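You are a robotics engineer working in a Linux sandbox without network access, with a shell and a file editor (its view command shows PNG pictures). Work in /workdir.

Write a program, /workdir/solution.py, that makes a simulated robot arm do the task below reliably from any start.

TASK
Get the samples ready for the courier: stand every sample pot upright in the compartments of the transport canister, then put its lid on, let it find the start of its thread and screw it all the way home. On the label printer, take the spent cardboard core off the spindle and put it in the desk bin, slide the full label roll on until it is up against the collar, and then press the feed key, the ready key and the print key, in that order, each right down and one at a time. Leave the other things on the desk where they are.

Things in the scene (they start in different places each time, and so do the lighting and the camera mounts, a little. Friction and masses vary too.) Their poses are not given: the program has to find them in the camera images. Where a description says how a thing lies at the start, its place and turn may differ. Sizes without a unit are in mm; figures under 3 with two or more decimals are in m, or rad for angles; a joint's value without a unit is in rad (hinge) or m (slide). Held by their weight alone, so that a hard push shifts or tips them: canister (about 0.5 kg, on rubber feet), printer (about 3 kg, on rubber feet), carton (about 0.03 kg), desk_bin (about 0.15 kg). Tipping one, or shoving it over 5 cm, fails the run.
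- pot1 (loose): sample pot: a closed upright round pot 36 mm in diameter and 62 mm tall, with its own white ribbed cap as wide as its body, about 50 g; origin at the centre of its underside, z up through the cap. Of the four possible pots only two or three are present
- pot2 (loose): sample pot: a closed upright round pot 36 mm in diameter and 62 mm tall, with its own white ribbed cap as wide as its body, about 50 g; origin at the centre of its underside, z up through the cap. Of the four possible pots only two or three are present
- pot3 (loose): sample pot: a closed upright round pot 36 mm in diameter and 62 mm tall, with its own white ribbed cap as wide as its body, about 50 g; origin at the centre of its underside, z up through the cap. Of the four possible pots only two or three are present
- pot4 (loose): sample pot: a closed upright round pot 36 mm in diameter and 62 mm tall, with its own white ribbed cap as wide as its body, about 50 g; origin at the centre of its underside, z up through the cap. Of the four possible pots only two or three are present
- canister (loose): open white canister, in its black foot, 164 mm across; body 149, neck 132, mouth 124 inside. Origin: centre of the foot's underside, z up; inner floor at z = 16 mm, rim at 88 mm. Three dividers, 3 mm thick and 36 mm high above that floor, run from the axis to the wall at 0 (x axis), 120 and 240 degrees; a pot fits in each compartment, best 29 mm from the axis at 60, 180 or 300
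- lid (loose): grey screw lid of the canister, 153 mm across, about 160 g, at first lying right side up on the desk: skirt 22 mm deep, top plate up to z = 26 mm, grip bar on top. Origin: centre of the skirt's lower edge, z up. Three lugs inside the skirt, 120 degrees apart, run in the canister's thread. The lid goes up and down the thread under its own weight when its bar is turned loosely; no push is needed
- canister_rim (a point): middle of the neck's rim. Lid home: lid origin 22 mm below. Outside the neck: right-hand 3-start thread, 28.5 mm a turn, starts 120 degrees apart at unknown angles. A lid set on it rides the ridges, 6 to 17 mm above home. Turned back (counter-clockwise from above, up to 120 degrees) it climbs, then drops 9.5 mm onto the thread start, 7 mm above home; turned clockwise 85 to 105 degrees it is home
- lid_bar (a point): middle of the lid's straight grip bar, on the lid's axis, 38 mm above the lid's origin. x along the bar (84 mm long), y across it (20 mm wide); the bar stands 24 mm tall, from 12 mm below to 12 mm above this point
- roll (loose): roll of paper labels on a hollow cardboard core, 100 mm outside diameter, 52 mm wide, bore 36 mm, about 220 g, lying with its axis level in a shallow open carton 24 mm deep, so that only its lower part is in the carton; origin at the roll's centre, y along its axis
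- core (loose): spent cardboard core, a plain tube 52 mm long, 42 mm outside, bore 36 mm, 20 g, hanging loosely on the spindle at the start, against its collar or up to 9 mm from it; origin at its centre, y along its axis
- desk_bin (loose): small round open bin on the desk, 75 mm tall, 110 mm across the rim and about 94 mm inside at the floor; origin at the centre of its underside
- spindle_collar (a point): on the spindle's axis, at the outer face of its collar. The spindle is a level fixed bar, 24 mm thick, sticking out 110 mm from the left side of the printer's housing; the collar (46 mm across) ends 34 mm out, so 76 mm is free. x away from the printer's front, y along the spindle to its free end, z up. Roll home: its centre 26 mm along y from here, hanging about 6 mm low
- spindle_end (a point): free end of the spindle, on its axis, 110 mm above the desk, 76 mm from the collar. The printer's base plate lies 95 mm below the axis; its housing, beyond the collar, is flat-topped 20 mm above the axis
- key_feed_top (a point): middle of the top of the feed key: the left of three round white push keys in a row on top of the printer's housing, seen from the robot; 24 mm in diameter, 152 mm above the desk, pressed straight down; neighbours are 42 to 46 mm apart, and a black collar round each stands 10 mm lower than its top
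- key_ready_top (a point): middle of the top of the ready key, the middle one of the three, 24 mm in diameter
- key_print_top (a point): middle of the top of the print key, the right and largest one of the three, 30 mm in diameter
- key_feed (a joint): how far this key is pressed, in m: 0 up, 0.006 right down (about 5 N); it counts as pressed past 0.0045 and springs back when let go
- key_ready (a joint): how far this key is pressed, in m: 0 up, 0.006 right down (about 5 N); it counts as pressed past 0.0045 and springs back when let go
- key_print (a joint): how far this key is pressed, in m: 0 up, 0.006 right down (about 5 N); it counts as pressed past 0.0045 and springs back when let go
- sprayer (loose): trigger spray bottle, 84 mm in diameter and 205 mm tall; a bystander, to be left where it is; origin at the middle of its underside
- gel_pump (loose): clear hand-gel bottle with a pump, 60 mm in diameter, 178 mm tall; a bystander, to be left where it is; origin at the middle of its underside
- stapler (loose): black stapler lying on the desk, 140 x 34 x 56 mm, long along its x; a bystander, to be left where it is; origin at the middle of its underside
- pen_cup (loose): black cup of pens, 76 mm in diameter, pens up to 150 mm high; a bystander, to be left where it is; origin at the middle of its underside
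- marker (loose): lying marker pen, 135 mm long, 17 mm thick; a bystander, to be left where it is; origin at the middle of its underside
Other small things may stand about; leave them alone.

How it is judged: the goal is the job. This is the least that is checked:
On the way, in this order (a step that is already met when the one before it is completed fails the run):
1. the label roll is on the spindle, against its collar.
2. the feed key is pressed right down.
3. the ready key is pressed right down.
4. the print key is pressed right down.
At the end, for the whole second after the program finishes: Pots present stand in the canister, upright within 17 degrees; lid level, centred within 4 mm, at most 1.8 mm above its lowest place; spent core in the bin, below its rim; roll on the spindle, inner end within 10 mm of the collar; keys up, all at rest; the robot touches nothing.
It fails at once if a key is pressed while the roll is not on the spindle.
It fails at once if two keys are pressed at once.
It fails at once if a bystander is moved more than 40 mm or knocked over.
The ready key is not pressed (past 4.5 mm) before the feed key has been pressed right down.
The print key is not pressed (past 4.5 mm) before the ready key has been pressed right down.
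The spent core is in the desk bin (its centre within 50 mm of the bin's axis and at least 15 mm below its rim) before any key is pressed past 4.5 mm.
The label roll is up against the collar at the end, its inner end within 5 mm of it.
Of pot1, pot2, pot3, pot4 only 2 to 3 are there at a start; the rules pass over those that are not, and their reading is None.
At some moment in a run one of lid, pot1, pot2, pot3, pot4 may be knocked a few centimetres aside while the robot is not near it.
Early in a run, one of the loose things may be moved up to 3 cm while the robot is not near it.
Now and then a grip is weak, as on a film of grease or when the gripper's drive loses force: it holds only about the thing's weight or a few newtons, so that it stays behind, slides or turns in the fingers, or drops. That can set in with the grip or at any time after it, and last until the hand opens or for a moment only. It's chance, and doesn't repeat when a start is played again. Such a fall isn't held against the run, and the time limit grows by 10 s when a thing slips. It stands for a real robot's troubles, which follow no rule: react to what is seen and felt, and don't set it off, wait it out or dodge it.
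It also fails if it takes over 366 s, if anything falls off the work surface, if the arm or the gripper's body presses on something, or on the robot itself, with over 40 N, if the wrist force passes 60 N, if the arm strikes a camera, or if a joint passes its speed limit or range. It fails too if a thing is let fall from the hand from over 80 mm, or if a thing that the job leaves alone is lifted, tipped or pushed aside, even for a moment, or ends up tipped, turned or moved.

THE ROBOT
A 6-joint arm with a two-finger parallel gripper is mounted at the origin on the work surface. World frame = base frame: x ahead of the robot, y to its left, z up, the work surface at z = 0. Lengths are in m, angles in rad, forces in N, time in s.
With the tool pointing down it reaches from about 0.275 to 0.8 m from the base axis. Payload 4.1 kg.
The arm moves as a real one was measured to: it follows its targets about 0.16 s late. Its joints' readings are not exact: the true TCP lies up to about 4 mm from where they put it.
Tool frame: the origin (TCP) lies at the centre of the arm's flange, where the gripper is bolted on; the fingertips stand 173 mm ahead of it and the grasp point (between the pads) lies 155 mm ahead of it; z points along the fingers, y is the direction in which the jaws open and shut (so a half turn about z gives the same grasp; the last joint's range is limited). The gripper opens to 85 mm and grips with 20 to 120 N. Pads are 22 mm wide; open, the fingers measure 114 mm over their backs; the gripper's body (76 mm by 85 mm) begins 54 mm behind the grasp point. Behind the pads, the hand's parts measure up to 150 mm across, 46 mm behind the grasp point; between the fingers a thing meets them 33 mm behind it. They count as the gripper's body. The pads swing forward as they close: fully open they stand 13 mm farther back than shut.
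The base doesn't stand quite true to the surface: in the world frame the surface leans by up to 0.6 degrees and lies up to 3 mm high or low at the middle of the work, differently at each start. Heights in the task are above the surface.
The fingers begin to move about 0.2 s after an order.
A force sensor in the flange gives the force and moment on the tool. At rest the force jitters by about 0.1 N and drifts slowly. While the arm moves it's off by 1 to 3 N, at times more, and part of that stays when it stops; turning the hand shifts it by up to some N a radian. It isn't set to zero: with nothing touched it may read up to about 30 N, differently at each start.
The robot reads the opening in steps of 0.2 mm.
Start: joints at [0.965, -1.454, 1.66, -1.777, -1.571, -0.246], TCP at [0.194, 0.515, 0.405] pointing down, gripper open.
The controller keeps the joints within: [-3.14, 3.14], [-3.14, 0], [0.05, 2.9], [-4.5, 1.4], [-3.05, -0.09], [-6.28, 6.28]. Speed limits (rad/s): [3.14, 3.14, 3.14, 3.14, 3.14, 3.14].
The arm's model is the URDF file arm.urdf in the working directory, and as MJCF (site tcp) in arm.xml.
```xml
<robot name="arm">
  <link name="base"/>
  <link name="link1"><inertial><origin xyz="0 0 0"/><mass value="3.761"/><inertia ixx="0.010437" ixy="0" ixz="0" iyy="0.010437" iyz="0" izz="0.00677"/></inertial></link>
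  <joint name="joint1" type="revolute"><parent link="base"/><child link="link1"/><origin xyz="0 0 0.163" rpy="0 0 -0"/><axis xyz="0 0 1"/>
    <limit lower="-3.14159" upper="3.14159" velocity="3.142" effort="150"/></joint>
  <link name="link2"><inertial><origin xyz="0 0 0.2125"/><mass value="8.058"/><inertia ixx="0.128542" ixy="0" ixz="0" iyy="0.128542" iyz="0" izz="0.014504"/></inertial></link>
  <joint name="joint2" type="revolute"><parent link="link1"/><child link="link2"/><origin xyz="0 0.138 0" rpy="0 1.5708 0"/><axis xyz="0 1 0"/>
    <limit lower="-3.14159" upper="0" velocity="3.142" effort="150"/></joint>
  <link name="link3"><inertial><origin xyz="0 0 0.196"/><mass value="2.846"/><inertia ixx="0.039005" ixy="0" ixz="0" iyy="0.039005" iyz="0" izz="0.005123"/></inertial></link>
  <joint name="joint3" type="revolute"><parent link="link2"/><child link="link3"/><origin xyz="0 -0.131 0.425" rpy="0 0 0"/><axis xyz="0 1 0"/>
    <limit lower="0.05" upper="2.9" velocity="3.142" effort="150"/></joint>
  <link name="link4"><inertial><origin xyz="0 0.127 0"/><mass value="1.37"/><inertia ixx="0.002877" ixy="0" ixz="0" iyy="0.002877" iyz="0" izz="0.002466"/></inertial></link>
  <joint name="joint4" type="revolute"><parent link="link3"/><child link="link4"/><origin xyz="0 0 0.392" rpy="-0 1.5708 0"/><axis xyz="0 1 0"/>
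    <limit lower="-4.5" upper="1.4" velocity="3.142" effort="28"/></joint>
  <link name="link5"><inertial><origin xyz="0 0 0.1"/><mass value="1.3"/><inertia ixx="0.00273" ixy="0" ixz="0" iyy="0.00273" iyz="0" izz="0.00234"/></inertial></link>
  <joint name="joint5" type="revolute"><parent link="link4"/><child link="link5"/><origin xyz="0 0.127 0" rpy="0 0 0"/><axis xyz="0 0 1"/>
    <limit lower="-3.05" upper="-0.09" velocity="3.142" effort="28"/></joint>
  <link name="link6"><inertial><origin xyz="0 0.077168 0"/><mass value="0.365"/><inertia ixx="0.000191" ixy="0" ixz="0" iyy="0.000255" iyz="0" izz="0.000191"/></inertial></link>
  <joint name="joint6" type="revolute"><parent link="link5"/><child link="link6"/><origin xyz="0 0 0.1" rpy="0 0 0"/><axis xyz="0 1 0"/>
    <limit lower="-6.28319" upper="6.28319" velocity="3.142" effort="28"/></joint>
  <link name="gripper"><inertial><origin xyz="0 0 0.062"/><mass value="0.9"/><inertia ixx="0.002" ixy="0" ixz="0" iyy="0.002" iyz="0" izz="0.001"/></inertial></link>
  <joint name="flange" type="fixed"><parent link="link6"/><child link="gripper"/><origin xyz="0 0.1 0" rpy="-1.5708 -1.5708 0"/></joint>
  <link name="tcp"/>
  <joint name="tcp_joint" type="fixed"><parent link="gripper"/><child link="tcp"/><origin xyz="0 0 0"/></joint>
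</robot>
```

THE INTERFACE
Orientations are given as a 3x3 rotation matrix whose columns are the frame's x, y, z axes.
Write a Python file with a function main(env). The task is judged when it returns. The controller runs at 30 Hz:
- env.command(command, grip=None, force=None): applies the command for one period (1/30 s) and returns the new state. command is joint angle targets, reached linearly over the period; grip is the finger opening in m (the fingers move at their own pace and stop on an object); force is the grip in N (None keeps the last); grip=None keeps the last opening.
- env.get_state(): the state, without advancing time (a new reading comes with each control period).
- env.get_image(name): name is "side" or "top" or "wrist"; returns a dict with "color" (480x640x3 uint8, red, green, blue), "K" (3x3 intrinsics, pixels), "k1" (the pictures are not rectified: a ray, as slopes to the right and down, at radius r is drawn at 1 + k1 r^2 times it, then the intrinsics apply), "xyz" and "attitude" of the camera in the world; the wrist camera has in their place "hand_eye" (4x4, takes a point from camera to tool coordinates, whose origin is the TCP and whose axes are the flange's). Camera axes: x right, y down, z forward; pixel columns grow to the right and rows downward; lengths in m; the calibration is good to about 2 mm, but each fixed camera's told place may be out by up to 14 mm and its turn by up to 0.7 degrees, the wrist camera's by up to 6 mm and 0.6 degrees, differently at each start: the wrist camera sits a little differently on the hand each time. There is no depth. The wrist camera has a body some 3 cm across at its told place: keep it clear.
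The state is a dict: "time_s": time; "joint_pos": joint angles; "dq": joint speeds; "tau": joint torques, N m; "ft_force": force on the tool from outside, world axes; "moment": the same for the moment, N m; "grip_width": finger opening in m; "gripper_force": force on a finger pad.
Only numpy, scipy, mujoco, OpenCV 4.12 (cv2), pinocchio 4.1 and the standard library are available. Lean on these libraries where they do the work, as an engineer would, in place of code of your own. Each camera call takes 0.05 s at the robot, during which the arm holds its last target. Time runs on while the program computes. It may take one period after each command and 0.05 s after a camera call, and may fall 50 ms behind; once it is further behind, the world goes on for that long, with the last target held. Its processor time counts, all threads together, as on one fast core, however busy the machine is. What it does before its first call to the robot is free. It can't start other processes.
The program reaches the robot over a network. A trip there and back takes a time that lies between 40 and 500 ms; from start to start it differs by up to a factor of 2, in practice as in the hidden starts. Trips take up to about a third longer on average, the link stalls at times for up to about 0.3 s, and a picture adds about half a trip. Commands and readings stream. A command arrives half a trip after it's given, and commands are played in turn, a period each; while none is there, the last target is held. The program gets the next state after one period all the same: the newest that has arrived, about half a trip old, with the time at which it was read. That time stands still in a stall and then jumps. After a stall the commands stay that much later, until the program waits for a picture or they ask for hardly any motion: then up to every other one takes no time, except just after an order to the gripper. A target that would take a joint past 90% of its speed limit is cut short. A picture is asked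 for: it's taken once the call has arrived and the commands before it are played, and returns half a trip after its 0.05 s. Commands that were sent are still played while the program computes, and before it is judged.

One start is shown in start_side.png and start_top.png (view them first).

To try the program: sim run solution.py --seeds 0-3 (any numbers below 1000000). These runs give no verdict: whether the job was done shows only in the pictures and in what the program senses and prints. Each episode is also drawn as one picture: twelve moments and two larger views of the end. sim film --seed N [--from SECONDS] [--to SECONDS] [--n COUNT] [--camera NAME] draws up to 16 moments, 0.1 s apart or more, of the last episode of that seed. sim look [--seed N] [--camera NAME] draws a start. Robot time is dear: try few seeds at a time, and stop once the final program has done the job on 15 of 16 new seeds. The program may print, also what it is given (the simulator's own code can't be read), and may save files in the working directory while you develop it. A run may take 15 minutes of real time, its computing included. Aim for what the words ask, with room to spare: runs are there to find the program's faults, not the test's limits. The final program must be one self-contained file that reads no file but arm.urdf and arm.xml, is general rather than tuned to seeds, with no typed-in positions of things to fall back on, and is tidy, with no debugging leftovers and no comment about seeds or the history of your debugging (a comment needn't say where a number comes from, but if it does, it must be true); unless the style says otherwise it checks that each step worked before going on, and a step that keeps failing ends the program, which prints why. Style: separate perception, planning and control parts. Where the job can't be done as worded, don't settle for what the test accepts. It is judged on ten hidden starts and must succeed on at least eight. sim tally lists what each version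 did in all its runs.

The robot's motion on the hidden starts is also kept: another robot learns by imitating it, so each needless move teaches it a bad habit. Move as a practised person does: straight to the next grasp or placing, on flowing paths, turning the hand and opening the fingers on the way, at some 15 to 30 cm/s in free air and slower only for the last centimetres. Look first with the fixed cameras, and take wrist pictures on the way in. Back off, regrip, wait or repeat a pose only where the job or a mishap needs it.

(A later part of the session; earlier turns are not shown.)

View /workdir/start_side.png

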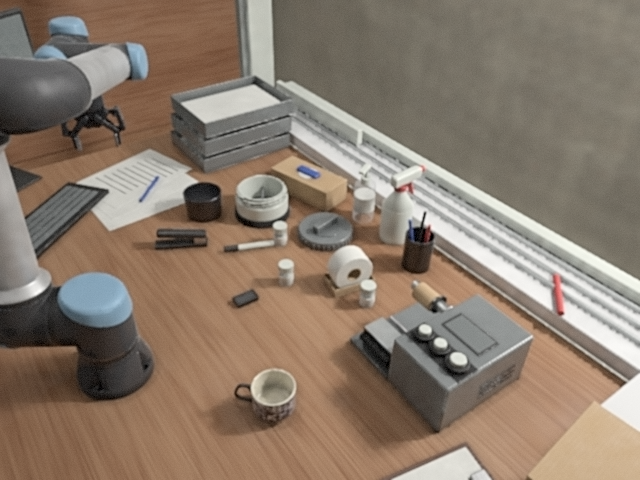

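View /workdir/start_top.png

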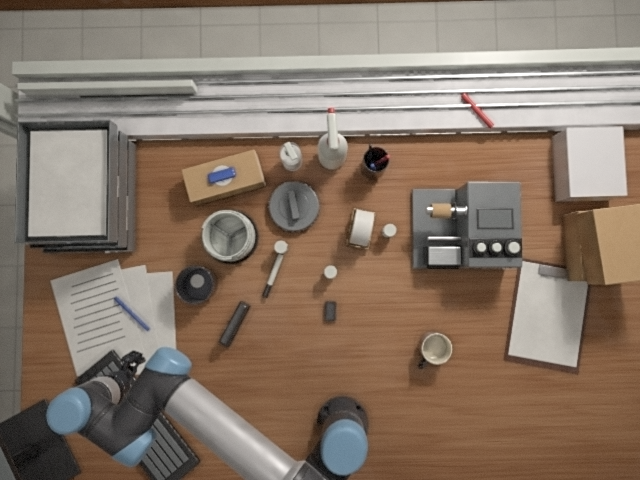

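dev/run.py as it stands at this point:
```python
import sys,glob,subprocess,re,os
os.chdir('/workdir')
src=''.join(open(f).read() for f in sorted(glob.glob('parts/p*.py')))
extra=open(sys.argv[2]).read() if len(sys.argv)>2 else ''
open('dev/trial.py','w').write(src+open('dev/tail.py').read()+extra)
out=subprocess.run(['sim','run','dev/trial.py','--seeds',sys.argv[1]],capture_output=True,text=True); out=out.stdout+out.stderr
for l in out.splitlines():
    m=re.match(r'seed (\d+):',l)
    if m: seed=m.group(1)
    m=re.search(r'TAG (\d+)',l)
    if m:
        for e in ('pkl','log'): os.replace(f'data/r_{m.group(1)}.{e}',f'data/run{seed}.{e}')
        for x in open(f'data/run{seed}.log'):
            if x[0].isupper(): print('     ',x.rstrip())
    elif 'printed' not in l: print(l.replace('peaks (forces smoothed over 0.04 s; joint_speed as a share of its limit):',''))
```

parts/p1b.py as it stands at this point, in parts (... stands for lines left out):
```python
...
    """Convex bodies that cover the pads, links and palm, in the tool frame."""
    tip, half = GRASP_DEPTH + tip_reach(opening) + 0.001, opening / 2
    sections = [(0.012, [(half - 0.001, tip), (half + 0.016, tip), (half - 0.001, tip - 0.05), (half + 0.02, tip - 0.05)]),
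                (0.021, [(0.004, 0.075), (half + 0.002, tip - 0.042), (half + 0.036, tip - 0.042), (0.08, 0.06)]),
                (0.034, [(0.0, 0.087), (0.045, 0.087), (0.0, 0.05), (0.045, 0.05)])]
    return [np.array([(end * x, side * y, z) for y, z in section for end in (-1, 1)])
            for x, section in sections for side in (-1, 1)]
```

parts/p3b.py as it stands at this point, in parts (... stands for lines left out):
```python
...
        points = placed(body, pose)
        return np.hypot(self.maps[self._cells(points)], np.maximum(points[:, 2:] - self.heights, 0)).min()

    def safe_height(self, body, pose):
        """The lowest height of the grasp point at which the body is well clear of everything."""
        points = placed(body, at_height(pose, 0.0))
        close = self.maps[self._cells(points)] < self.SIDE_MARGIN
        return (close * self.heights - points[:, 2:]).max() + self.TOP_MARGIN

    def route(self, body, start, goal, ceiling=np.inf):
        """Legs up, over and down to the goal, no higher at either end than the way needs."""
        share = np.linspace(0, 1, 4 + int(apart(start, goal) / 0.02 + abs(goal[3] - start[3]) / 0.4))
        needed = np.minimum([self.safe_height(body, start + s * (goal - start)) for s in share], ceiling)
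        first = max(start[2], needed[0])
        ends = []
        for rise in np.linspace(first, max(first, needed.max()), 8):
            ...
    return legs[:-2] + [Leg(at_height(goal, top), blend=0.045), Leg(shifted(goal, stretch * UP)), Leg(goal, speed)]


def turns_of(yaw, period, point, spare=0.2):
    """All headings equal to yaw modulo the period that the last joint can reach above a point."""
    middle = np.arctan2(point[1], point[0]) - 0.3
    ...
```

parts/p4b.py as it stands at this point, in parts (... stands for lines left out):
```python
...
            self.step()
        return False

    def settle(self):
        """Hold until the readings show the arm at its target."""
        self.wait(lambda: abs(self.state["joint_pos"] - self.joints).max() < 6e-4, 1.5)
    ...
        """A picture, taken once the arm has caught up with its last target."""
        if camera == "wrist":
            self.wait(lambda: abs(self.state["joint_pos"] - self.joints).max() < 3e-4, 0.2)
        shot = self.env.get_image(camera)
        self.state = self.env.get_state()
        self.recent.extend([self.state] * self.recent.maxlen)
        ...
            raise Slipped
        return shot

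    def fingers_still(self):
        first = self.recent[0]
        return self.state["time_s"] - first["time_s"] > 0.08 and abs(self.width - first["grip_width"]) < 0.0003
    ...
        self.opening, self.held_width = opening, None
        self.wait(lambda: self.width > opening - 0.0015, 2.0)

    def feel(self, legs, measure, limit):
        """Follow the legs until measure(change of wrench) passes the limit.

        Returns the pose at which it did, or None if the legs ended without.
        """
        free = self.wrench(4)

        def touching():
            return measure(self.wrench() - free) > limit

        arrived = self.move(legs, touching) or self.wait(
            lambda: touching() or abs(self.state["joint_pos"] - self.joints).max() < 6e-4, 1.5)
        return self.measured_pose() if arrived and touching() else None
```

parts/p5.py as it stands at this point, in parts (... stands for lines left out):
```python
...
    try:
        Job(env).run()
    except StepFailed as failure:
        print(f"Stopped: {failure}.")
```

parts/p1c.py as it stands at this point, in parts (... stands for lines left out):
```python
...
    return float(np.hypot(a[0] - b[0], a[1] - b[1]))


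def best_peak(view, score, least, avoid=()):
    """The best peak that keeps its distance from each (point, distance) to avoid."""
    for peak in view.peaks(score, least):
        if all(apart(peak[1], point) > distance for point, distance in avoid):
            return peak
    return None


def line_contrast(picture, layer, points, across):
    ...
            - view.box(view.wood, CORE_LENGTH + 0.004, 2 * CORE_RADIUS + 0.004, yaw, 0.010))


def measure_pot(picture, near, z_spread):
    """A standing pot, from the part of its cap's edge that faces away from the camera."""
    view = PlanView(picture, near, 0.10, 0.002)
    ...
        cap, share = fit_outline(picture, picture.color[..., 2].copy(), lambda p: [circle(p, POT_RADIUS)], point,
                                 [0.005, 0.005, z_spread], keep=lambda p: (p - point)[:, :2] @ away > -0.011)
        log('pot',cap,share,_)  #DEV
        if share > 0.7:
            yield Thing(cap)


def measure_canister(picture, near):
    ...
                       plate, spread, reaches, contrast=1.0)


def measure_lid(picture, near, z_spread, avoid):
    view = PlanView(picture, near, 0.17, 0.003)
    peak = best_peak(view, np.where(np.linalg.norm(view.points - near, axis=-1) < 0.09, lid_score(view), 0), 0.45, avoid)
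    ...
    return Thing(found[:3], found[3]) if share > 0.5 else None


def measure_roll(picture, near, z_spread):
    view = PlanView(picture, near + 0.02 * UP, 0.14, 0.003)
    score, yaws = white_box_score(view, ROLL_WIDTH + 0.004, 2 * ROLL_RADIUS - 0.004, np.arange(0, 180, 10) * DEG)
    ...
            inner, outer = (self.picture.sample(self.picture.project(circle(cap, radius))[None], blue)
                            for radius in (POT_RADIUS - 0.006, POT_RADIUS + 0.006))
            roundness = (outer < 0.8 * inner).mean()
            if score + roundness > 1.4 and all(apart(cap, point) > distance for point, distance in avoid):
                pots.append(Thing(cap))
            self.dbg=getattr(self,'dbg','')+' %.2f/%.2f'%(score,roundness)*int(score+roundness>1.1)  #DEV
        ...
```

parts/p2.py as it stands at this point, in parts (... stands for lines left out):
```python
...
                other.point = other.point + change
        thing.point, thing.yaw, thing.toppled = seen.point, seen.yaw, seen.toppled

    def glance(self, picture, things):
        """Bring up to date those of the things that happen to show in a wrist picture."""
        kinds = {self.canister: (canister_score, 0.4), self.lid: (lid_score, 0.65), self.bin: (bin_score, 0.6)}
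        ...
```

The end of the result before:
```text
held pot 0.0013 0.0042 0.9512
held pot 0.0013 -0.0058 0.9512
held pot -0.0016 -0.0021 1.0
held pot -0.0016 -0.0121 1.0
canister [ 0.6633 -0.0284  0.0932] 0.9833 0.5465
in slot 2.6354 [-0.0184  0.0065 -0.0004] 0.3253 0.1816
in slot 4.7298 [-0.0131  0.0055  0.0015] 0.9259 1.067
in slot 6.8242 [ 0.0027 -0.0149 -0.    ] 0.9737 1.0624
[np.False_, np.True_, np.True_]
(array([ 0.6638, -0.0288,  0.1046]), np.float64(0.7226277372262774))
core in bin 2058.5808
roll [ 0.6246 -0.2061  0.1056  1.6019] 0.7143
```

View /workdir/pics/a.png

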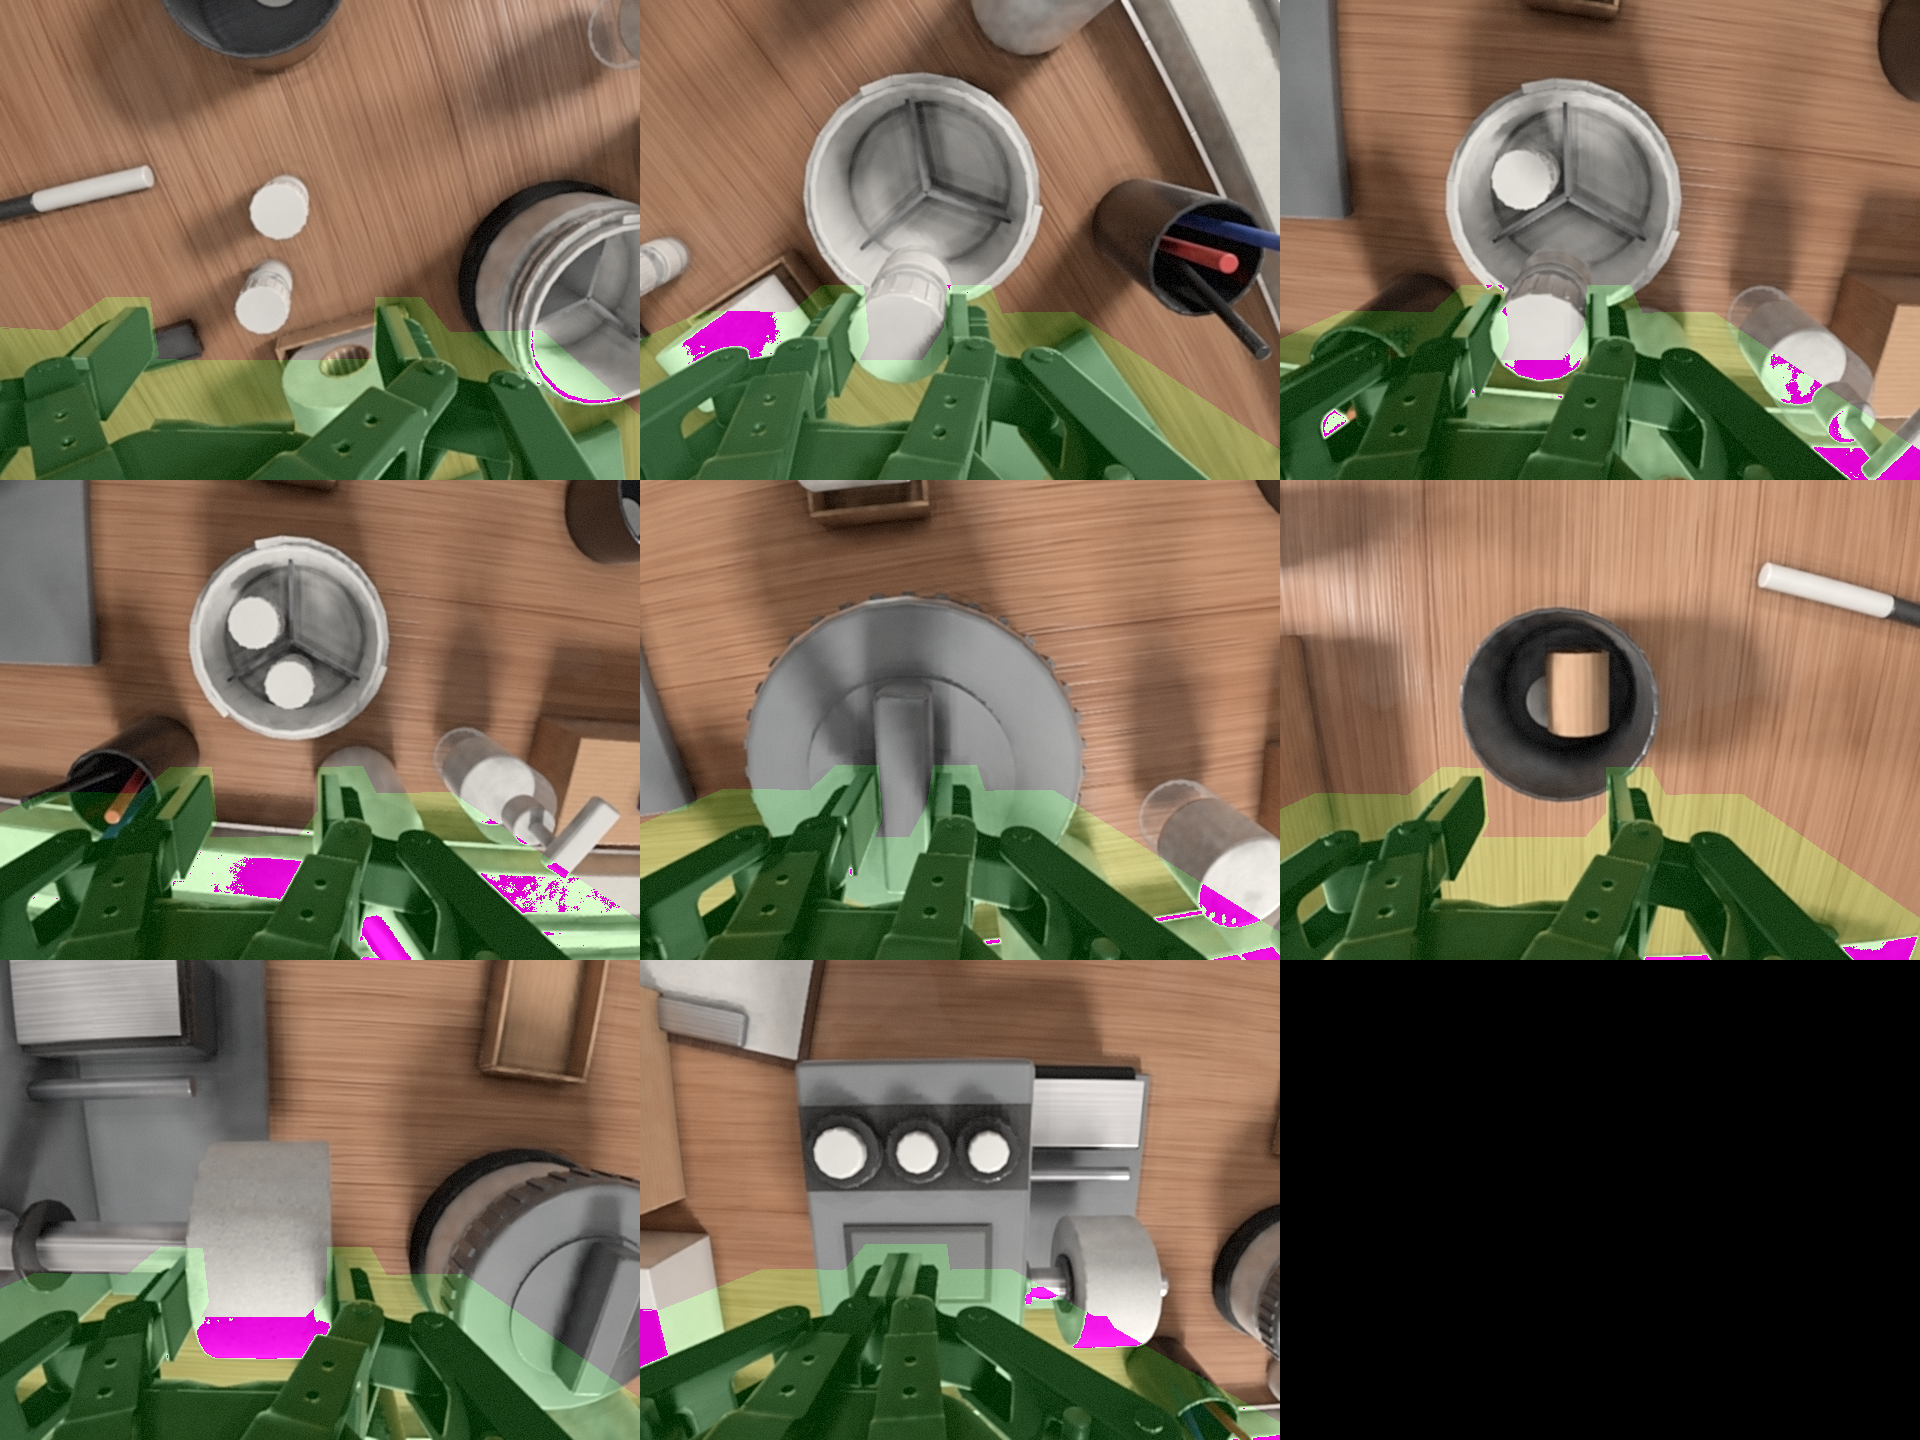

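```bash
cd /workdir; python - <<'E'
s=open('parts/p1b.py').read()
s=s.replace("(0.034, [(0.0, 0.087)","(0.022, [(0.0, 0.087)").replace("(0.021, [(0.004, 0.075), (half + 0.002,","(0.018, [(0.004, 0.075), (half + 0.004,")
open('parts/p1b.py','w').write(s)
s=open('parts/p3b.py').read()
s=s.replace("def safe_height(self, body, pose):","def safe_height(self, body, pose, margin=SIDE_MARGIN):").replace("] < self.SIDE_MARGIN","] < margin")
s=s.replace("        needed = np.minimum([self.safe_height(body, start + s * (goal - start)) for s in share], ceiling)\n","""        margins = np.minimum(0.008 + 0.3 * apart(start, goal) * np.minimum(share, 1 - share), self.SIDE_MARGIN)
        needed = np.minimum([self.safe_height(body, start + s * (goal - start), margin)
                             for s, margin in zip(share, margins)], ceiling)
""")
s=s.replace('''def turns_of(''','''def screwed(pose, turn, follow):
    """The pose after a counter-clockwise turn, climbing by that share of the thread's lead."""
    return pose + np.array([0.0, 0.0, follow * THREAD_LEAD * turn, turn, 0.0])


def turns_of(''')
open('parts/p3b.py','w').write(s)
s=open('parts/p4b.py').read()
a=s.index("    def settle"); b=s.index("        shot = self.env")
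s=s[:a]+'''    def arrived(self, within=0.0005):
        return np.linalg.norm((self.measured_pose() - self.pose) * [1, 1, 1, 0.15, 0.15]) < within

    def still(self):
        first = self.recent[0]
        return (self.state["time_s"] - first["time_s"] > 0.08 and abs(self.width - first["grip_width"]) < 0.0003)

    def shoot(self, camera):
        """A picture. The readings are old, so an arm that reads as nearly there has arrived."""
        self.wait(lambda: self.arrived(0.002), 1.2)
'''+s[b:]
a=s.index("    def fingers_still"); b=s.index("    def grip(")
s=s[:a]+s[b:]
s=s.replace("def still","def fingers_still")
a=s.index("        arrived = self.move")
s=s[:a]+'''        if not self.move(legs, touching):
            self.wait(lambda: touching() or self.arrived(), 1.5)
        return self.measured_pose() if touching() else None


'''
s=s.replace("def feel(self, legs, measure, limit):","def feel(self, legs, measure, limit, free=None):").replace("free = self.wrench(4)","free = self.wrench(4) if free is None else free")
open('parts/p4b.py','w').write(s)
E
cat > parts/p5.py <<'E'
# ======================================================================================
# The job
# ======================================================================================

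ATTEMPTS = 5


class Retry(Exception):
    """A step did not work this time, and is worth another go."""


class Worker:
    """What all steps share: the arm, the scene, and the moves that join looking and reaching."""

    def __init__(self, env):
        self.arm = Arm(env)
        self.aside = self.arm.pose
        self.first_shot = self.arm.shoot("wrist")
        self.scene = Scene(Picture.from_fixed_camera(self.arm.shoot("top")))
        self.camera = None
        self.carried, self.load = None, np.empty((0, 3))

    def attempt(self, description, step, *arguments):
        for _ in range(ATTEMPTS):
            try:
                return step(*arguments)
            except Slipped:
                reason = "it slipped from the fingers"
                self.note_slip()
            except Retry as trouble:
                reason = str(trouble)
            print(f"{description}: {reason}.")
        raise StepFailed(f"{description.lower()} keeps failing, as {reason}")

    def note_slip(self):
        """Expect what was carried below the place where the fingers lost it."""
        if self.carried is not None:
            self.carried.point = np.r_[self.arm.last_held_at[:2], self.carried.point[2]]
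        self.arm.opening, self.arm.held_width = self.arm.width, None
        self.carried, self.load = None, np.empty((0, 3))

    def body(self):
        return np.r_[hand_points(max(self.arm.opening, self.arm.width)), self.load]

    def obstacles(self, *without):
        return Obstacles(self.scene, (self.carried, *without))

    def look(self):
        shot = self.arm.shoot("wrist")
        if self.camera is None:
            self.camera = WristCamera([self.first_shot, shot], self.arm.width)
        picture = self.camera.picture(shot, tool_frame(self.arm.pose), self.arm.width)
        log('look',len(REC['pics']),self.arm.state['time_s'],self.arm.pose); REC['pics'].append((shot,picture.frame,self.arm.pose,self.arm.width))  #DEV
        return picture

    def survey(self):
        """Move the arm out of the top camera's way and look over the whole desk."""
        self.travel(hand_pose(self.aside[:3], nearest_turn(self.arm.pose[3], 15 * DEG, self.aside, self.arm.pose[3])))
        return self.scene.resurvey(self.arm.shoot("top"))

    def travel(self, goal, first=(), opening=None):
        """Go over everything to the goal; the fingers are set once the hand is up and clear."""
        start = first[-1].pose if first else self.arm.pose
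        body = self.body() if opening is None else np.r_[self.body(), hand_points(opening)]
        legs = self.obstacles().route(body, start, goal)

        def set_fingers():
            if opening is not None and self.arm.pose[2] > legs[0].pose[2] - 0.02:
                self.arm.opening = opening

        self.arm.move([*first, *legs], set_fingers)
        self.arm.opening = self.arm.opening if opening is None else opening

    def approach(self, pose, height, opening=None, back=0.03, first=()):
        """Travel to where the wrist camera has the pose in view, and take a picture."""
        obstacles = self.obstacles()
        body = self.body() if opening is None else hand_points(opening)
        lookout = shifted(pose, -back * heading(pose[3]))
        lookout[2] = max(height, obstacles.safe_height(body, lookout), obstacles.safe_height(body, pose))
        self.travel(lookout, first, opening)
        return self.look()

    def descend(self, pose, **slow):
        self.arm.move(slowed(self.obstacles().route(self.body(), self.arm.pose, pose, self.arm.pose[2]), **slow))

    def take(self, thing, pose, width, squeeze, shape, tolerance=0.004):
        """Go down and grip a thing, which from then on moves with the hand."""
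        self.descend(pose)
        self.arm.grip(width, squeeze, tolerance)
        self.carried, self.load = thing, in_tool(shape, pose)

    def let_go(self, opening):
        self.arm.release(opening)
        self.carried, self.load = None, np.empty((0, 3))


class Step:
    """A part of the job."""

    def __init__(self, worker):
        self.worker, self.arm, self.scene, self.desk = worker, worker.arm, worker.scene, worker.scene.desk

    def search(self, thing, name, find):
        """Look from above for a thing that is not where it was expected, then start the step again."""
        found = find(self.worker.survey())
        if found is None:
            raise StepFailed(f"the {name} cannot be found where the hand could take it")
        thing.point, thing.yaw, thing.toppled = found.point, found.yaw, found.toppled
        raise Retry(f"the {name} was not where it was expected")

    def sight_canister(self, picture, empty=False):
        canister = self.scene.canister
        seen = measure_canister(picture, self.desk.above(canister.point, CANISTER_RIM))
        if seen is None:
            raise StepFailed("the canister's rim cannot be made out")
        seen.yaw = canister.yaw + (wrap(seen.yaw - canister.yaw, 120 * DEG) if empty else 0.0)
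        seen.point = self.worker.camera.refine(seen.point, tool_frame(self.arm.pose))
        self.scene.update(canister, seen)
        self.desk.note(seen.point, CANISTER_RIM, 0.001)


class PackPots(Step):
    SLOT_RADIUS = 0.0305
    GRASP_HEIGHT = 0.057
    OPENING, PARTING = 0.054, 0.043

    def __init__(self, worker):
        super().__init__(worker)
        self.filled = set()

    def run(self):
        while self.scene.pots:
            pot = min(self.scene.pots, key=lambda pot: apart(pot.point, self.arm.pose))
            self.worker.attempt("Packing a pot", self.pack, pot)
        if not self.filled <= self.inspect():
            raise StepFailed("a pot does not stand upright in the canister")

    def angle(self, slot):
        return self.scene.canister.yaw + (60 + 120 * slot) * DEG

    def slot_pose(self, slot, yaw_near):
        """The jaws lie across the compartment, with the camera over the canister's middle."""
        point = self.desk.above(self.scene.canister.point + self.SLOT_RADIUS * heading(self.angle(slot)),
                                CANISTER_FLOOR + self.GRASP_HEIGHT)
        return hand_pose(point, nearest_turn(self.angle(slot) + np.pi, 2 * np.pi, point, yaw_near))

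    def next_slot(self, yaw):
        return min({0, 1, 2} - self.filled, key=lambda slot: abs(self.slot_pose(slot, yaw)[3] - yaw))

    def grasp_pose(self, pot, reluctance=1.0):
        """A grasp with room around it that shares out the turn to the compartment."""
        def effort(pose):
            onward = self.slot_pose(self.next_slot(pose[3]), pose[3])[3] - pose[3]
            return reluctance * (pose[3] - now) ** 2 + onward ** 2 / reluctance

        now, point = self.arm.pose[3], self.desk.above(pot.point, self.GRASP_HEIGHT)
        poses = [hand_pose(point, yaw) for yaw in turns_of(now, 10 * DEG, point) if abs(yaw - now) < 3.3]
        pose = self.worker.obstacles(pot).best_pose(hand_points(self.OPENING), poses, effort)
        log('clear',self.worker.obstacles(pot).clearance(hand_points(.054),pose))  #DEV
        return pose

    def inspect(self):
        """The compartments in which a pot is seen to stand."""
        picture = self.worker.approach(hand_pose(self.scene.canister.point, self.arm.pose[3]), 0.17)
        self.sight_canister(picture)
        return {slot for slot in range(3) if pot_in_compartment(picture, self.scene.canister.point, self.angle(slot))}

    def locate(self, pot):
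        scene = self.scene
        others = [other for other in scene.pots if other is not pot]
        picture = self.worker.approach(self.grasp_pose(pot), 0.18, self.OPENING if self.worker.camera else None)
        scene.glance(picture, [scene.canister, scene.lid, scene.bin, *others])
        taken = [(other.point, 0.02) for other in others] + [(scene.canister.point, FOOT_RADIUS)]
        seen = measure_pot(picture, self.desk.above(pot.point, POT_HEIGHT), taken)
        if seen is None:
            self.search(pot, "sample pot", lambda survey: next(iter(survey.pots(taken)), None))
        scene.update(pot, seen)

    def pack(self, pot):
        arm, worker = self.arm, self.worker
        if apart(pot.point, self.scene.canister.point) < FOOT_RADIUS:
            standing = self.inspect()
            if standing > self.filled:
                self.filled = standing
                self.scene.pots.remove(pot)
                return
        self.locate(pot)
        self.desk.note(pot.point, POT_HEIGHT, 0.003)
        arm.opening = self.OPENING
        grasp = self.grasp_pose(pot, 4.0)
        worker.take(pot, grasp, 2 * POT_RADIUS, 25,
                    cylinder(pot.point - POT_HEIGHT / 2 * UP, POT_RADIUS + 0.001, POT_HEIGHT)[::4])

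        slot = self.next_slot(arm.pose[3])
        picture = worker.approach(self.slot_pose(slot, arm.pose[3]), 0.18, back=0.0)
        cap = arm.pose[:3] + (self.desk.height(grasp) + POT_HEIGHT - grasp[2]) * UP
        seen = measure_held_pot(picture, cap, arm.pose[3])
        if seen is not None:
            cap = seen if np.linalg.norm(seen - cap) > 0.004 else (cap + seen) / 2
        picture.hide(cylinder(cap - POT_HEIGHT / 2 * UP, POT_RADIUS + 0.001, POT_HEIGHT))
        self.sight_canister(picture, empty=not self.filled)
        in_hand = cap - arm.pose[:3] - (POT_HEIGHT - self.GRASP_HEIGHT) * UP
        worker.descend(shifted(self.slot_pose(slot, arm.pose[3]), 0.0015 * UP - in_hand), stretch=0.02)
        worker.let_go(self.PARTING)
        self.scene.pots.remove(pot)
        self.filled.add(slot)


class CloseCanister(Step):
    OPENING, LOOSE = 0.044, 0.024
    ABOVE_PLATE = 0.006 + tip_reach(BAR_WIDTH)
    SLACK = 15 * DEG
    SPARE_TURN = 3.0

    def run(self):
        self.worker.attempt("Putting the lid on", self.put_on)
        self.worker.attempt("Screwing the lid home", self.screw)

    @property
    def home(self):
        """The middle of the lid's top plate when the lid is home."""
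        return self.scene.canister.point + (LID_HOME + LID_PLATE - CANISTER_RIM) * UP

    def grasp_pose(self, plate):
        def effort(pose):
            return abs(pose[3] - self.arm.pose[3]) + abs(self.screwing_yaw(pose[3]) - pose[3])

        lid = self.scene.lid
        poses = [hand_pose(plate + self.ABOVE_PLATE * UP, yaw) for yaw in turns_of(lid.yaw, np.pi, plate)]
        return self.worker.obstacles(lid).best_pose(hand_points(self.OPENING), poses, effort)

    def screwing_yaw(self, yaw):
        """The nearest heading that leaves the last joint room to turn the lid both ways."""
        return nearest_turn(yaw, 10 * DEG, self.home, yaw, self.SPARE_TURN)

    def plate_below_fingers(self):
        expected = self.arm.pose[:3] - self.ABOVE_PLATE * UP
        plate, share = fit_lid(self.worker.look(), expected - 0.004 * UP, [0.003, 0.003, 0.01], (24, 12, 8, 6))
        log('plate: to hand',(plate-expected)*1e3,'to home',(plate-self.home)*1e3,share)  #DEV
        return plate if share > 0.3 else None

    def put_on(self):
        arm, worker, lid = self.arm, self.worker, self.scene.lid
        canister = [(self.scene.canister.point, 0.1)]
        picture = worker.approach(self.grasp_pose(self.desk.above(lid.point, LID_PLATE)), 0.18, self.OPENING)
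        seen = measure_lid(picture, self.desk.above(lid.point, LID_PLATE), canister)
        if seen is None:
            self.search(lid, "lid", lambda survey: survey.lid(canister))
        self.scene.update(lid, seen)
        self.desk.note(lid.point, LID_PLATE, 0.002)
        grasp = self.grasp_pose(self.desk.above(lid.point, LID_PLATE))
        skirt = self.desk.above(lid.point, 0.0)
        worker.take(lid, grasp, BAR_WIDTH, 40,
                    np.r_[circle(skirt, LID_RADIUS, count=36), circle(skirt, LID_RADIUS / 2, count=12)])

        hover = hand_pose(self.home + (0.038 + self.ABOVE_PLATE) * UP, self.screwing_yaw(grasp[3]))
        worker.travel(hover)
        plate = self.plate_below_fingers()
        slid = np.zeros(3) if plate is None else plate - (hover[:3] - self.ABOVE_PLATE * UP)
        slid = (slid @ heading(hover[3])) * heading(hover[3]) + slid[2] * UP
        seat = shifted(hover, (THREAD_CREST - 0.038) * UP - (slid if np.linalg.norm(slid) > 0.005 else slid / 2))
        arm.move([Leg(at_height(seat, hover[2] - 0.004), NEAR_SPEED), Leg(seat, 0.035)])
        worker.let_go(self.LOOSE)
        lid.point = self.home + THREAD_CREST * UP

    def find_thread(self, height):
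        """Turn back until the lid is felt to drop; returns the hand's heading at the drop.

        The hand climbs a little later than the lid does, so the bar bears up on the pads
        until the lugs run off the ridges.
        """
        arm = self.arm
        free, borne = arm.wrench(4), 0.0

        def dropped():
            nonlocal borne
            force = (arm.wrench() - free)[2]
            borne = max(borne, force)
            return borne > 3.5 and force < min(1.5, borne - 3.0)

        ready = at_height(screwed(arm.pose, self.SLACK / 3, 0.0), self.home[2] + height + self.ABOVE_PLATE)
        ready[:2] = self.home[:2]
        bearing = screwed(ready, self.SLACK + 4 * DEG, 0.0)
        end = screwed(bearing, np.clip((THREAD_CREST + 0.003 - height) / THREAD_LEAD, 20 * DEG, 125 * DEG), 0.97)
        felt = (arm.move([Leg(ready, NEAR_SPEED, 0.003, 0.6), Leg(bearing, turn_rate=0.9), Leg(end, turn_rate=0.9)], dropped)
                or arm.wait(lambda: dropped() or arm.arrived(0.002), 1.0) and dropped())
        log('thread',felt,borne,'turn',(arm.measured_pose()[3]-ready[3])/DEG,'h',height,'implied h',THREAD_CREST-(arm.measured_pose()[3]-ready[3]-10*DEG)*THREAD_LEAD,arm.state['time_s'])  #DEV
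        return arm.measured_pose()[3] if felt else None

    def screw(self):
        arm = self.arm
        plate = self.plate_below_fingers()
        if plate is None:
            raise StepFailed("the lid cannot be made out on the canister")
        begun = arm.pose[3]
        drop = self.find_thread(plate[2] - self.home[2])
        earliest, latest = (arm.pose[3], begun) if drop is None else (drop, drop)

        engaged = shifted(screwed(arm.pose, -2 * self.SLACK, 0.0), -0.006 * UP)
        nearly = screwed(engaged, earliest - 2 * self.SLACK - 70 * DEG - engaged[3], 0.85)
        beyond = screwed(nearly, latest - 2 * self.SLACK - 135 * DEG - nearly[3], 0.2)
        stop = arm.feel([Leg(screwed(arm.pose, 3 * DEG, 1.0), blend=0.001, turn_rate=0.9), Leg(engaged, turn_rate=1.0),
                         Leg(nearly, turn_rate=1.0), Leg(beyond, turn_rate=0.3)], lambda change: change[5], 0.25)
        log('stop',None if stop is None else (earliest-stop[3])/DEG,arm.state['time_s'])  #DEV
        self.worker.let_go(self.OPENING)
        plate = self.plate_below_fingers()
        self.scene.lid.point = self.home


class DiscardCore(Step):
    HANG = SPINDLE_HEIGHT - BORE_RADIUS + SPINDLE_RADIUS
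    OPENING = 0.062

    def run(self):
        self.worker.attempt("Binning the spent core", self.discard)

    def grasp_pose(self):
        """Across the core, with the camera over the printer's housing."""
        core = self.scene.core
        point = self.desk.above(core.point, self.HANG + 0.004)
        return hand_pose(point, nearest_turn(core.yaw + np.pi, 2 * np.pi, point, self.arm.pose[3]))

    def discard(self):
        arm, worker, scene, core = self.arm, self.worker, self.scene, self.scene.core
        picture = worker.approach(self.grasp_pose(), 0.21, self.OPENING, back=0.04)
        seen, scene.collar = measure_spindle(picture, Thing(self.desk.above(core.point, self.HANG), core.yaw))
        log('desk',self.desk.height(core.point))  #DEV
        self.desk.note(seen.point, self.HANG, 0.002)
        scene.update(core, seen)
        scene.update(scene.printer, seen)
        axis = heading(core.yaw)
        worker.take(core, self.grasp_pose(), 2 * CORE_RADIUS, 25, cylinder(core.point, CORE_RADIUS, CORE_LENGTH, axis)[::4])
        lifted = shifted(arm.pose, 0.005 * UP + 0.004 * axis)
        off = shifted(lifted, (SPINDLE_FREE + CORE_LENGTH / 2 + 0.008 - (core.point - scene.collar.point) @ axis) * axis)
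        first = [Leg(lifted, NEAR_SPEED, 0.003), Leg(off, 0.15, 0.010)]

        yaw = nearest_turn(scene.roll.yaw + np.pi / 2, np.pi, scene.roll.point, arm.pose[3] - np.pi / 2)
        picture = worker.approach(hand_pose(scene.bin.point, (arm.pose[3] + yaw) / 2), 0.18, back=0.02, first=first)
        picture.hide(placed(worker.load, arm.pose))
        scene.update(scene.bin, measure_bin(picture, self.desk.above(scene.bin.point, BIN_HEIGHT)))
        worker.descend(hand_pose(self.desk.above(scene.bin.point, 0.06), arm.pose[3]))
        worker.let_go(arm.width + 0.008)
        core_in_bin(worker.look(), scene.bin.point)


class LoadRoll(Step):
    OPENING, PARTING = 0.074, 0.062
    HOLD = COLLAR_RADIUS + 0.009 + tip_reach(ROLL_WIDTH)
    IN_CARTON = ROLL_RADIUS + 0.002

    def run(self):
        self.worker.attempt("Loading the label roll", self.load)

    def grasp_pose(self):
        """Across the roll's faces, above the bore, with the camera towards the robot."""
        roll = self.scene.roll
        point = self.desk.above(roll.point, self.IN_CARTON + self.HOLD)
        towards_robot = self.scene.collar.yaw + np.pi / 2
        yaw = towards_robot + wrap(roll.yaw - self.scene.collar.yaw, np.pi)
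        return hand_pose(point, nearest_turn(yaw, 2 * np.pi, point, self.arm.pose[3]))

    def load(self):
        arm, worker, roll, collar = self.arm, self.worker, self.scene.roll, self.scene.collar
        picture = worker.approach(self.grasp_pose(), 0.21, self.OPENING)
        self.scene.update(roll, measure_roll(picture, self.desk.above(roll.point, self.IN_CARTON)))
        log('desk',self.desk.height(roll.point))  #DEV
        worker.take(roll, self.grasp_pose(), ROLL_WIDTH, 60, roll_shape(roll.point, roll.yaw)[::2])
        axis = heading(collar.yaw)
        home = hand_pose(self.desk.above(collar.point + ROLL_WIDTH / 2 * axis, SPINDLE_HEIGHT + self.HOLD),
                         nearest_turn(collar.yaw + np.pi / 2, np.pi, collar.point, arm.pose[3]))
        entry = shifted(home, (SPINDLE_FREE + 0.007) * axis)
        worker.travel(entry)
        fit_roll(worker.look(), Thing(arm.pose[:3] - self.HOLD * UP, collar.yaw), [.005,.005,.005,.02],(20,10,5,3)); log('exp',arm.pose[:3] - self.HOLD * UP)
        stop = arm.feel([Leg(shifted(entry, -0.014 * axis), 0.025), Leg(shifted(home, 0.003 * axis), NEAR_SPEED),
                         Leg(shifted(home, -0.005 * axis), 0.006)], lambda change: change[:3] @ axis, 5)
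        log('roll stop',None if stop is None else (stop-home)[:3]@axis)  #DEV
        arm.move([Leg(shifted(home, ((stop - home)[:3] @ axis + 0.0005) * axis - 0.003 * UP), 0.03)])
        worker.let_go(self.PARTING)
        roll.point, roll.yaw = arm.pose[:3] - (self.HOLD + 0.003) * UP, collar.yaw


class PressKeys(Step):
    def run(self):
        arm, scene = self.arm, self.scene
        between = 0.6 * scene.keys.point + 0.4 * scene.roll.point
        picture = self.worker.approach(hand_pose(between, arm.pose[3]), 0.25, 0.0, back=0.04)
        fit_roll(picture, scene.roll, [.005,.005,.005,.02]); log('exp',scene.roll.point)
        keys = measure_keys(picture, self.desk.above(scene.keys.point, KEY_HEIGHT), scene.collar.yaw)
        self.free, self.error, self.doubt = arm.wrench(4), 0.0, 0.003
        for name, key in zip(KEY_RADII, keys):
            self.worker.attempt(f"Pressing the {name} key", self.press, key)
        arm.move([Leg(shifted(arm.pose, 0.05 * UP))])
        arm.wait(lambda: arm.arrived(0.002), 1.0)

    def press(self, key):
        """Press with shut fingers until the key's hard stop is felt behind its spring."""
        arm = self.arm
        bottom = hand_pose(key + (tip_reach(0.0) - KEY_TRAVEL + self.error) * UP, arm.pose[3])
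        over = shifted(bottom, 0.022 * UP)
        stop = arm.feel([Leg(at_height(arm.pose, max(arm.pose[2], over[2])), blend=0.01), Leg(over, blend=0.01),
                         Leg(shifted(bottom, self.doubt * UP), NEAR_SPEED), Leg(shifted(bottom, -0.007 * UP), 0.004)],
                        lambda change: change[2] * (apart(arm.measured_pose(), key) < 0.005), 8.5, self.free)
        if stop is None:
            raise StepFailed("a key's stop was not felt")
        self.error, self.doubt = self.error + stop[2] - bottom[2], 0.0
        log('key',self.error,arm.state['time_s'])  #DEV


def main(env):
    try:
        worker = Worker(env)
        for step in (PackPots, CloseCanister, DiscardCore, LoadRoll, PressKeys):
            step(worker).run()
    except StepFailed as failure:
        print(f"Stopped: {failure}.")
    else:
        print("Done: samples packed, printer reloaded, keys pressed.")
E
python - <<'E'
s=open('/workdir/parts/p1c.py').read()
s=s.replace("def measure_pot(picture, near, z_spread)","def measure_pot(picture, near, avoid)").replace("def measure_lid(picture, near, z_spread, avoid)","def measure_lid(picture, near, avoid)").replace("def measure_roll(picture, near, z_spread)","def measure_roll(picture, near)").replace("z_spread","0.004")
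s=s.replace("        if share > 0.7:\n            yield Thing(cap)\n","        if share > 0.7 and clear_of(cap, avoid):\n            return Thing(cap)\n    return None\n")
s=s.replace('''def best_peak(view, score, least, avoid=()):
    """The best peak that keeps its distance from each (point, distance) to avoid."""
    for peak in view.peaks(score, least):
        if all(apart(peak[1], point) > distance for point, distance in avoid):
            return peak
    return None
''','''def clear_of(point, avoid):
    """Whether a point keeps its distance from each (place, distance) to avoid."""
    return all(apart(point, place) > distance for place, distance in avoid)


def best_peak(view, score, least, avoid=()):
    return next((peak for peak in view.peaks(score, least) if clear_of(peak[1], avoid)), None)
''').replace("all(apart(cap, point) > distance for point, distance in avoid)","clear_of(cap, avoid)")
open('/workdir/parts/p1c.py','w').write(s)
s=open('/workdir/parts/p2.py').read()
s=s.replace('''    def glance(''','''    def resurvey(self, shot):
        """A new survey, with the top camera's place corrected by what the hand has seen since."""
        return Survey(Picture.from_fixed_camera({**shot, "xyz": shot["xyz"] + self.offset}))

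    def glance(''')
open('/workdir/parts/p2.py','w').write(s)
E
time python dev/run.py 1-4; for i in 1 2 3 4; do echo == $i; grep -E "^(held|plate|thread|stop|key|roll|exp|desk|core|refine|lid|clear|  File|[A-Z]|in slot)" data/run$i.log | cut -c1-110; done
```

```text
seed 1: ran (22.15 s, 0.84 s of it while the program computed)
   {'wrist_N': 12.37, 'joint_speed': 0.46}
      Stopped: the canister's rim cannot be made out.
seed 2: ran (18.57 s, 0.63 s of it while the program computed)
   {'wrist_N': 2.52, 'joint_speed': 0.42}
      Traceback (most recent call last):
      During handling of the above exception, another exception occurred:
      Traceback (most recent call last):
      AttributeError: 'Arm' object has no attribute 'last_held_at'
seed 3: ran (18.76 s, 0.67 s of it while the program computed)
   {'wrist_N': 5.03, 'joint_speed': 0.37}
      Stopped: the canister's rim cannot be made out.
seed 4: ran (71.39 s, 1.27 s of it while the program computed)
   {'wrist_N': 28.1, 'joint_speed': 0.6}
      Done: samples packed, printer reloaded, keys pressed.
seed 1 drawn, picture: /workdir/pics/film_18_1.png
seed 2 drawn, picture: /workdir/pics/film_18_2.png
seed 3 drawn, picture: /workdir/pics/film_18_3.png
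seed 4 drawn, picture: /workdir/pics/film_18_4.png
4 run
== 1
clear 0.0208
clear 0.0207
held pot 0.0005 0.0004 0.6885
refine [0.5112 0.4195 0.0913] [0. 0.] [ 0.  0. -0.  0.  0.]
clear 0.0237
clear 0.0218
held pot 0.0014 0.0001 0.8125
refine [0.5122 0.4168 0.0844] [-1.636  -0.3867] [-0.0668  0.4434  6.6008  0.0668 -0.4434 -6.6008 -1.3088 -0.30
Stopped: the canister's rim cannot be made out.
== 2
clear 0.024
clear 0.028
held pot -0.0018 -0.0031 0.7612
refine [0.6399 0.0428 0.0906] [0. 0.] [ 0. -0.  0.  0.  0.]
clear 0.02
clear 0.02
Traceback (most recent call last):
  File "/workdir/dev/trial.py", line 1184, in attempt
  File "/workdir/dev/trial.py", line 1353, in pack
  File "/workdir/dev/trial.py", line 1238, in approach
  File "/workdir/dev/trial.py", line 1229, in travel
  File "/workdir/dev/trial.py", line 1101, in move
During handling of the above exception, another exception occurred:
Traceback (most recent call last):
  File "/workdir/dev/trial.py", line 1589, in main
  File "/workdir/dev/trial.py", line 1571, in main
  File "/workdir/dev/trial.py", line 1292, in run
  File "/workdir/dev/trial.py", line 1187, in attempt
  File "/workdir/dev/trial.py", line 1196, in note_slip
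AttributeError: 'Arm' object has no attribute 'last_held_at'
== 3
clear 0.0398
clear 0.0376
held pot -0.0001 -0.0021 0.9265
refine [0.5793 0.4272 0.0894] [0. 0.] [ 0.  0. -0.  0.  0.]
clear 0.0245
clear 0.0211
held pot 0.0002 -0.0023 0.7353
Stopped: the canister's rim cannot be made out.
== 4
clear 0.024
clear 0.0249
held pot -0.0002 0.0002 0.9672
refine [ 0.5977 -0.0482  0.0932] [0. 0.] [0. 0. 0. 0. 0.]
clear 0.0
clear 0.0
held pot -0.0009 -0.0042 0.7419
refine [ 0.5978 -0.0476  0.0935] [-0.0831  0.3518] [ 0.0298 -0.0901  0.0377 -0.0298  0.0901 -0.0377 -0.0665  0
clear 0.0543
clear 0.0543
held pot -0.0009 -0.0019 1.0
refine [ 0.5977 -0.0476  0.0933] [-0.0236  0.3202] [ 0.0344 -0.1984  0.1341  0.063   0.1256  0.0601 -0.0973  0
refine [ 0.5977 -0.0475  0.0933] [-0.0061  0.3166] [ 0.0306 -0.2291  0.1446  0.0925  0.125   0.0699 -0.0596  0
in slot 2.6005 [ 0.0024 -0.0014 -0.0016] 0.88 0.7841
in slot 4.6949 [-0.0002  0.0022 -0.0012] 0.87 0.8613
in slot 6.7893 [-0.0017 -0.0009 -0.0014] 0.7957 0.5536
lid [0.6495 0.2005 0.0258] 0.9956 0.8202
plate: to hand [ 0.5304 -1.3628 -0.8387] to home [ 0.5304 -1.3628 37.1613] 0.8088
plate: to hand [ 0.3539 -1.2153 -3.6264] to home [ 0.5084 -1.101  13.2929] 0.781
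thread True 6.8728 turn 23.3109 h 0.0133 implied h 0.0154 38.4583
stop 7.4317 39.7917
plate: to hand [ 2.0205 -0.7858 -3.3128] to home [ 2.0205 -0.7858  4.3087] 0.7895
core [ 0.6353 -0.2705  0.1093] 1.0 89.7744 gap 0.003 [27 36 41 41 33 26 25 20 44 62 67 61 49 38 36 31 37 38 32
desk 0.0071
core in bin 1506.387
roll [ 0.4214 -0.0493  0.0587  1.4402] 0.9281
desk 0.0053
roll [ 0.6347 -0.1907  0.1113  1.5678] 0.5703
exp [ 0.6357 -0.1905  0.1166]
roll stop 0.0
roll [ 0.6354 -0.2738  0.1085  1.5745] 0.6147
exp [ 0.6353 -0.273   0.1106]
keys [ 0.5309 -0.3635  0.5308 -0.4051  0.5314 -0.4463  0.1596] 0.7346
key -0.0012 66.0833
key -0.0012 67.475
key -0.0012 68.8833
Done: samples packed, printer reloaded, keys pressed.

real	3m2.735s
user	0m0.086s
sys	0m0.024s
```

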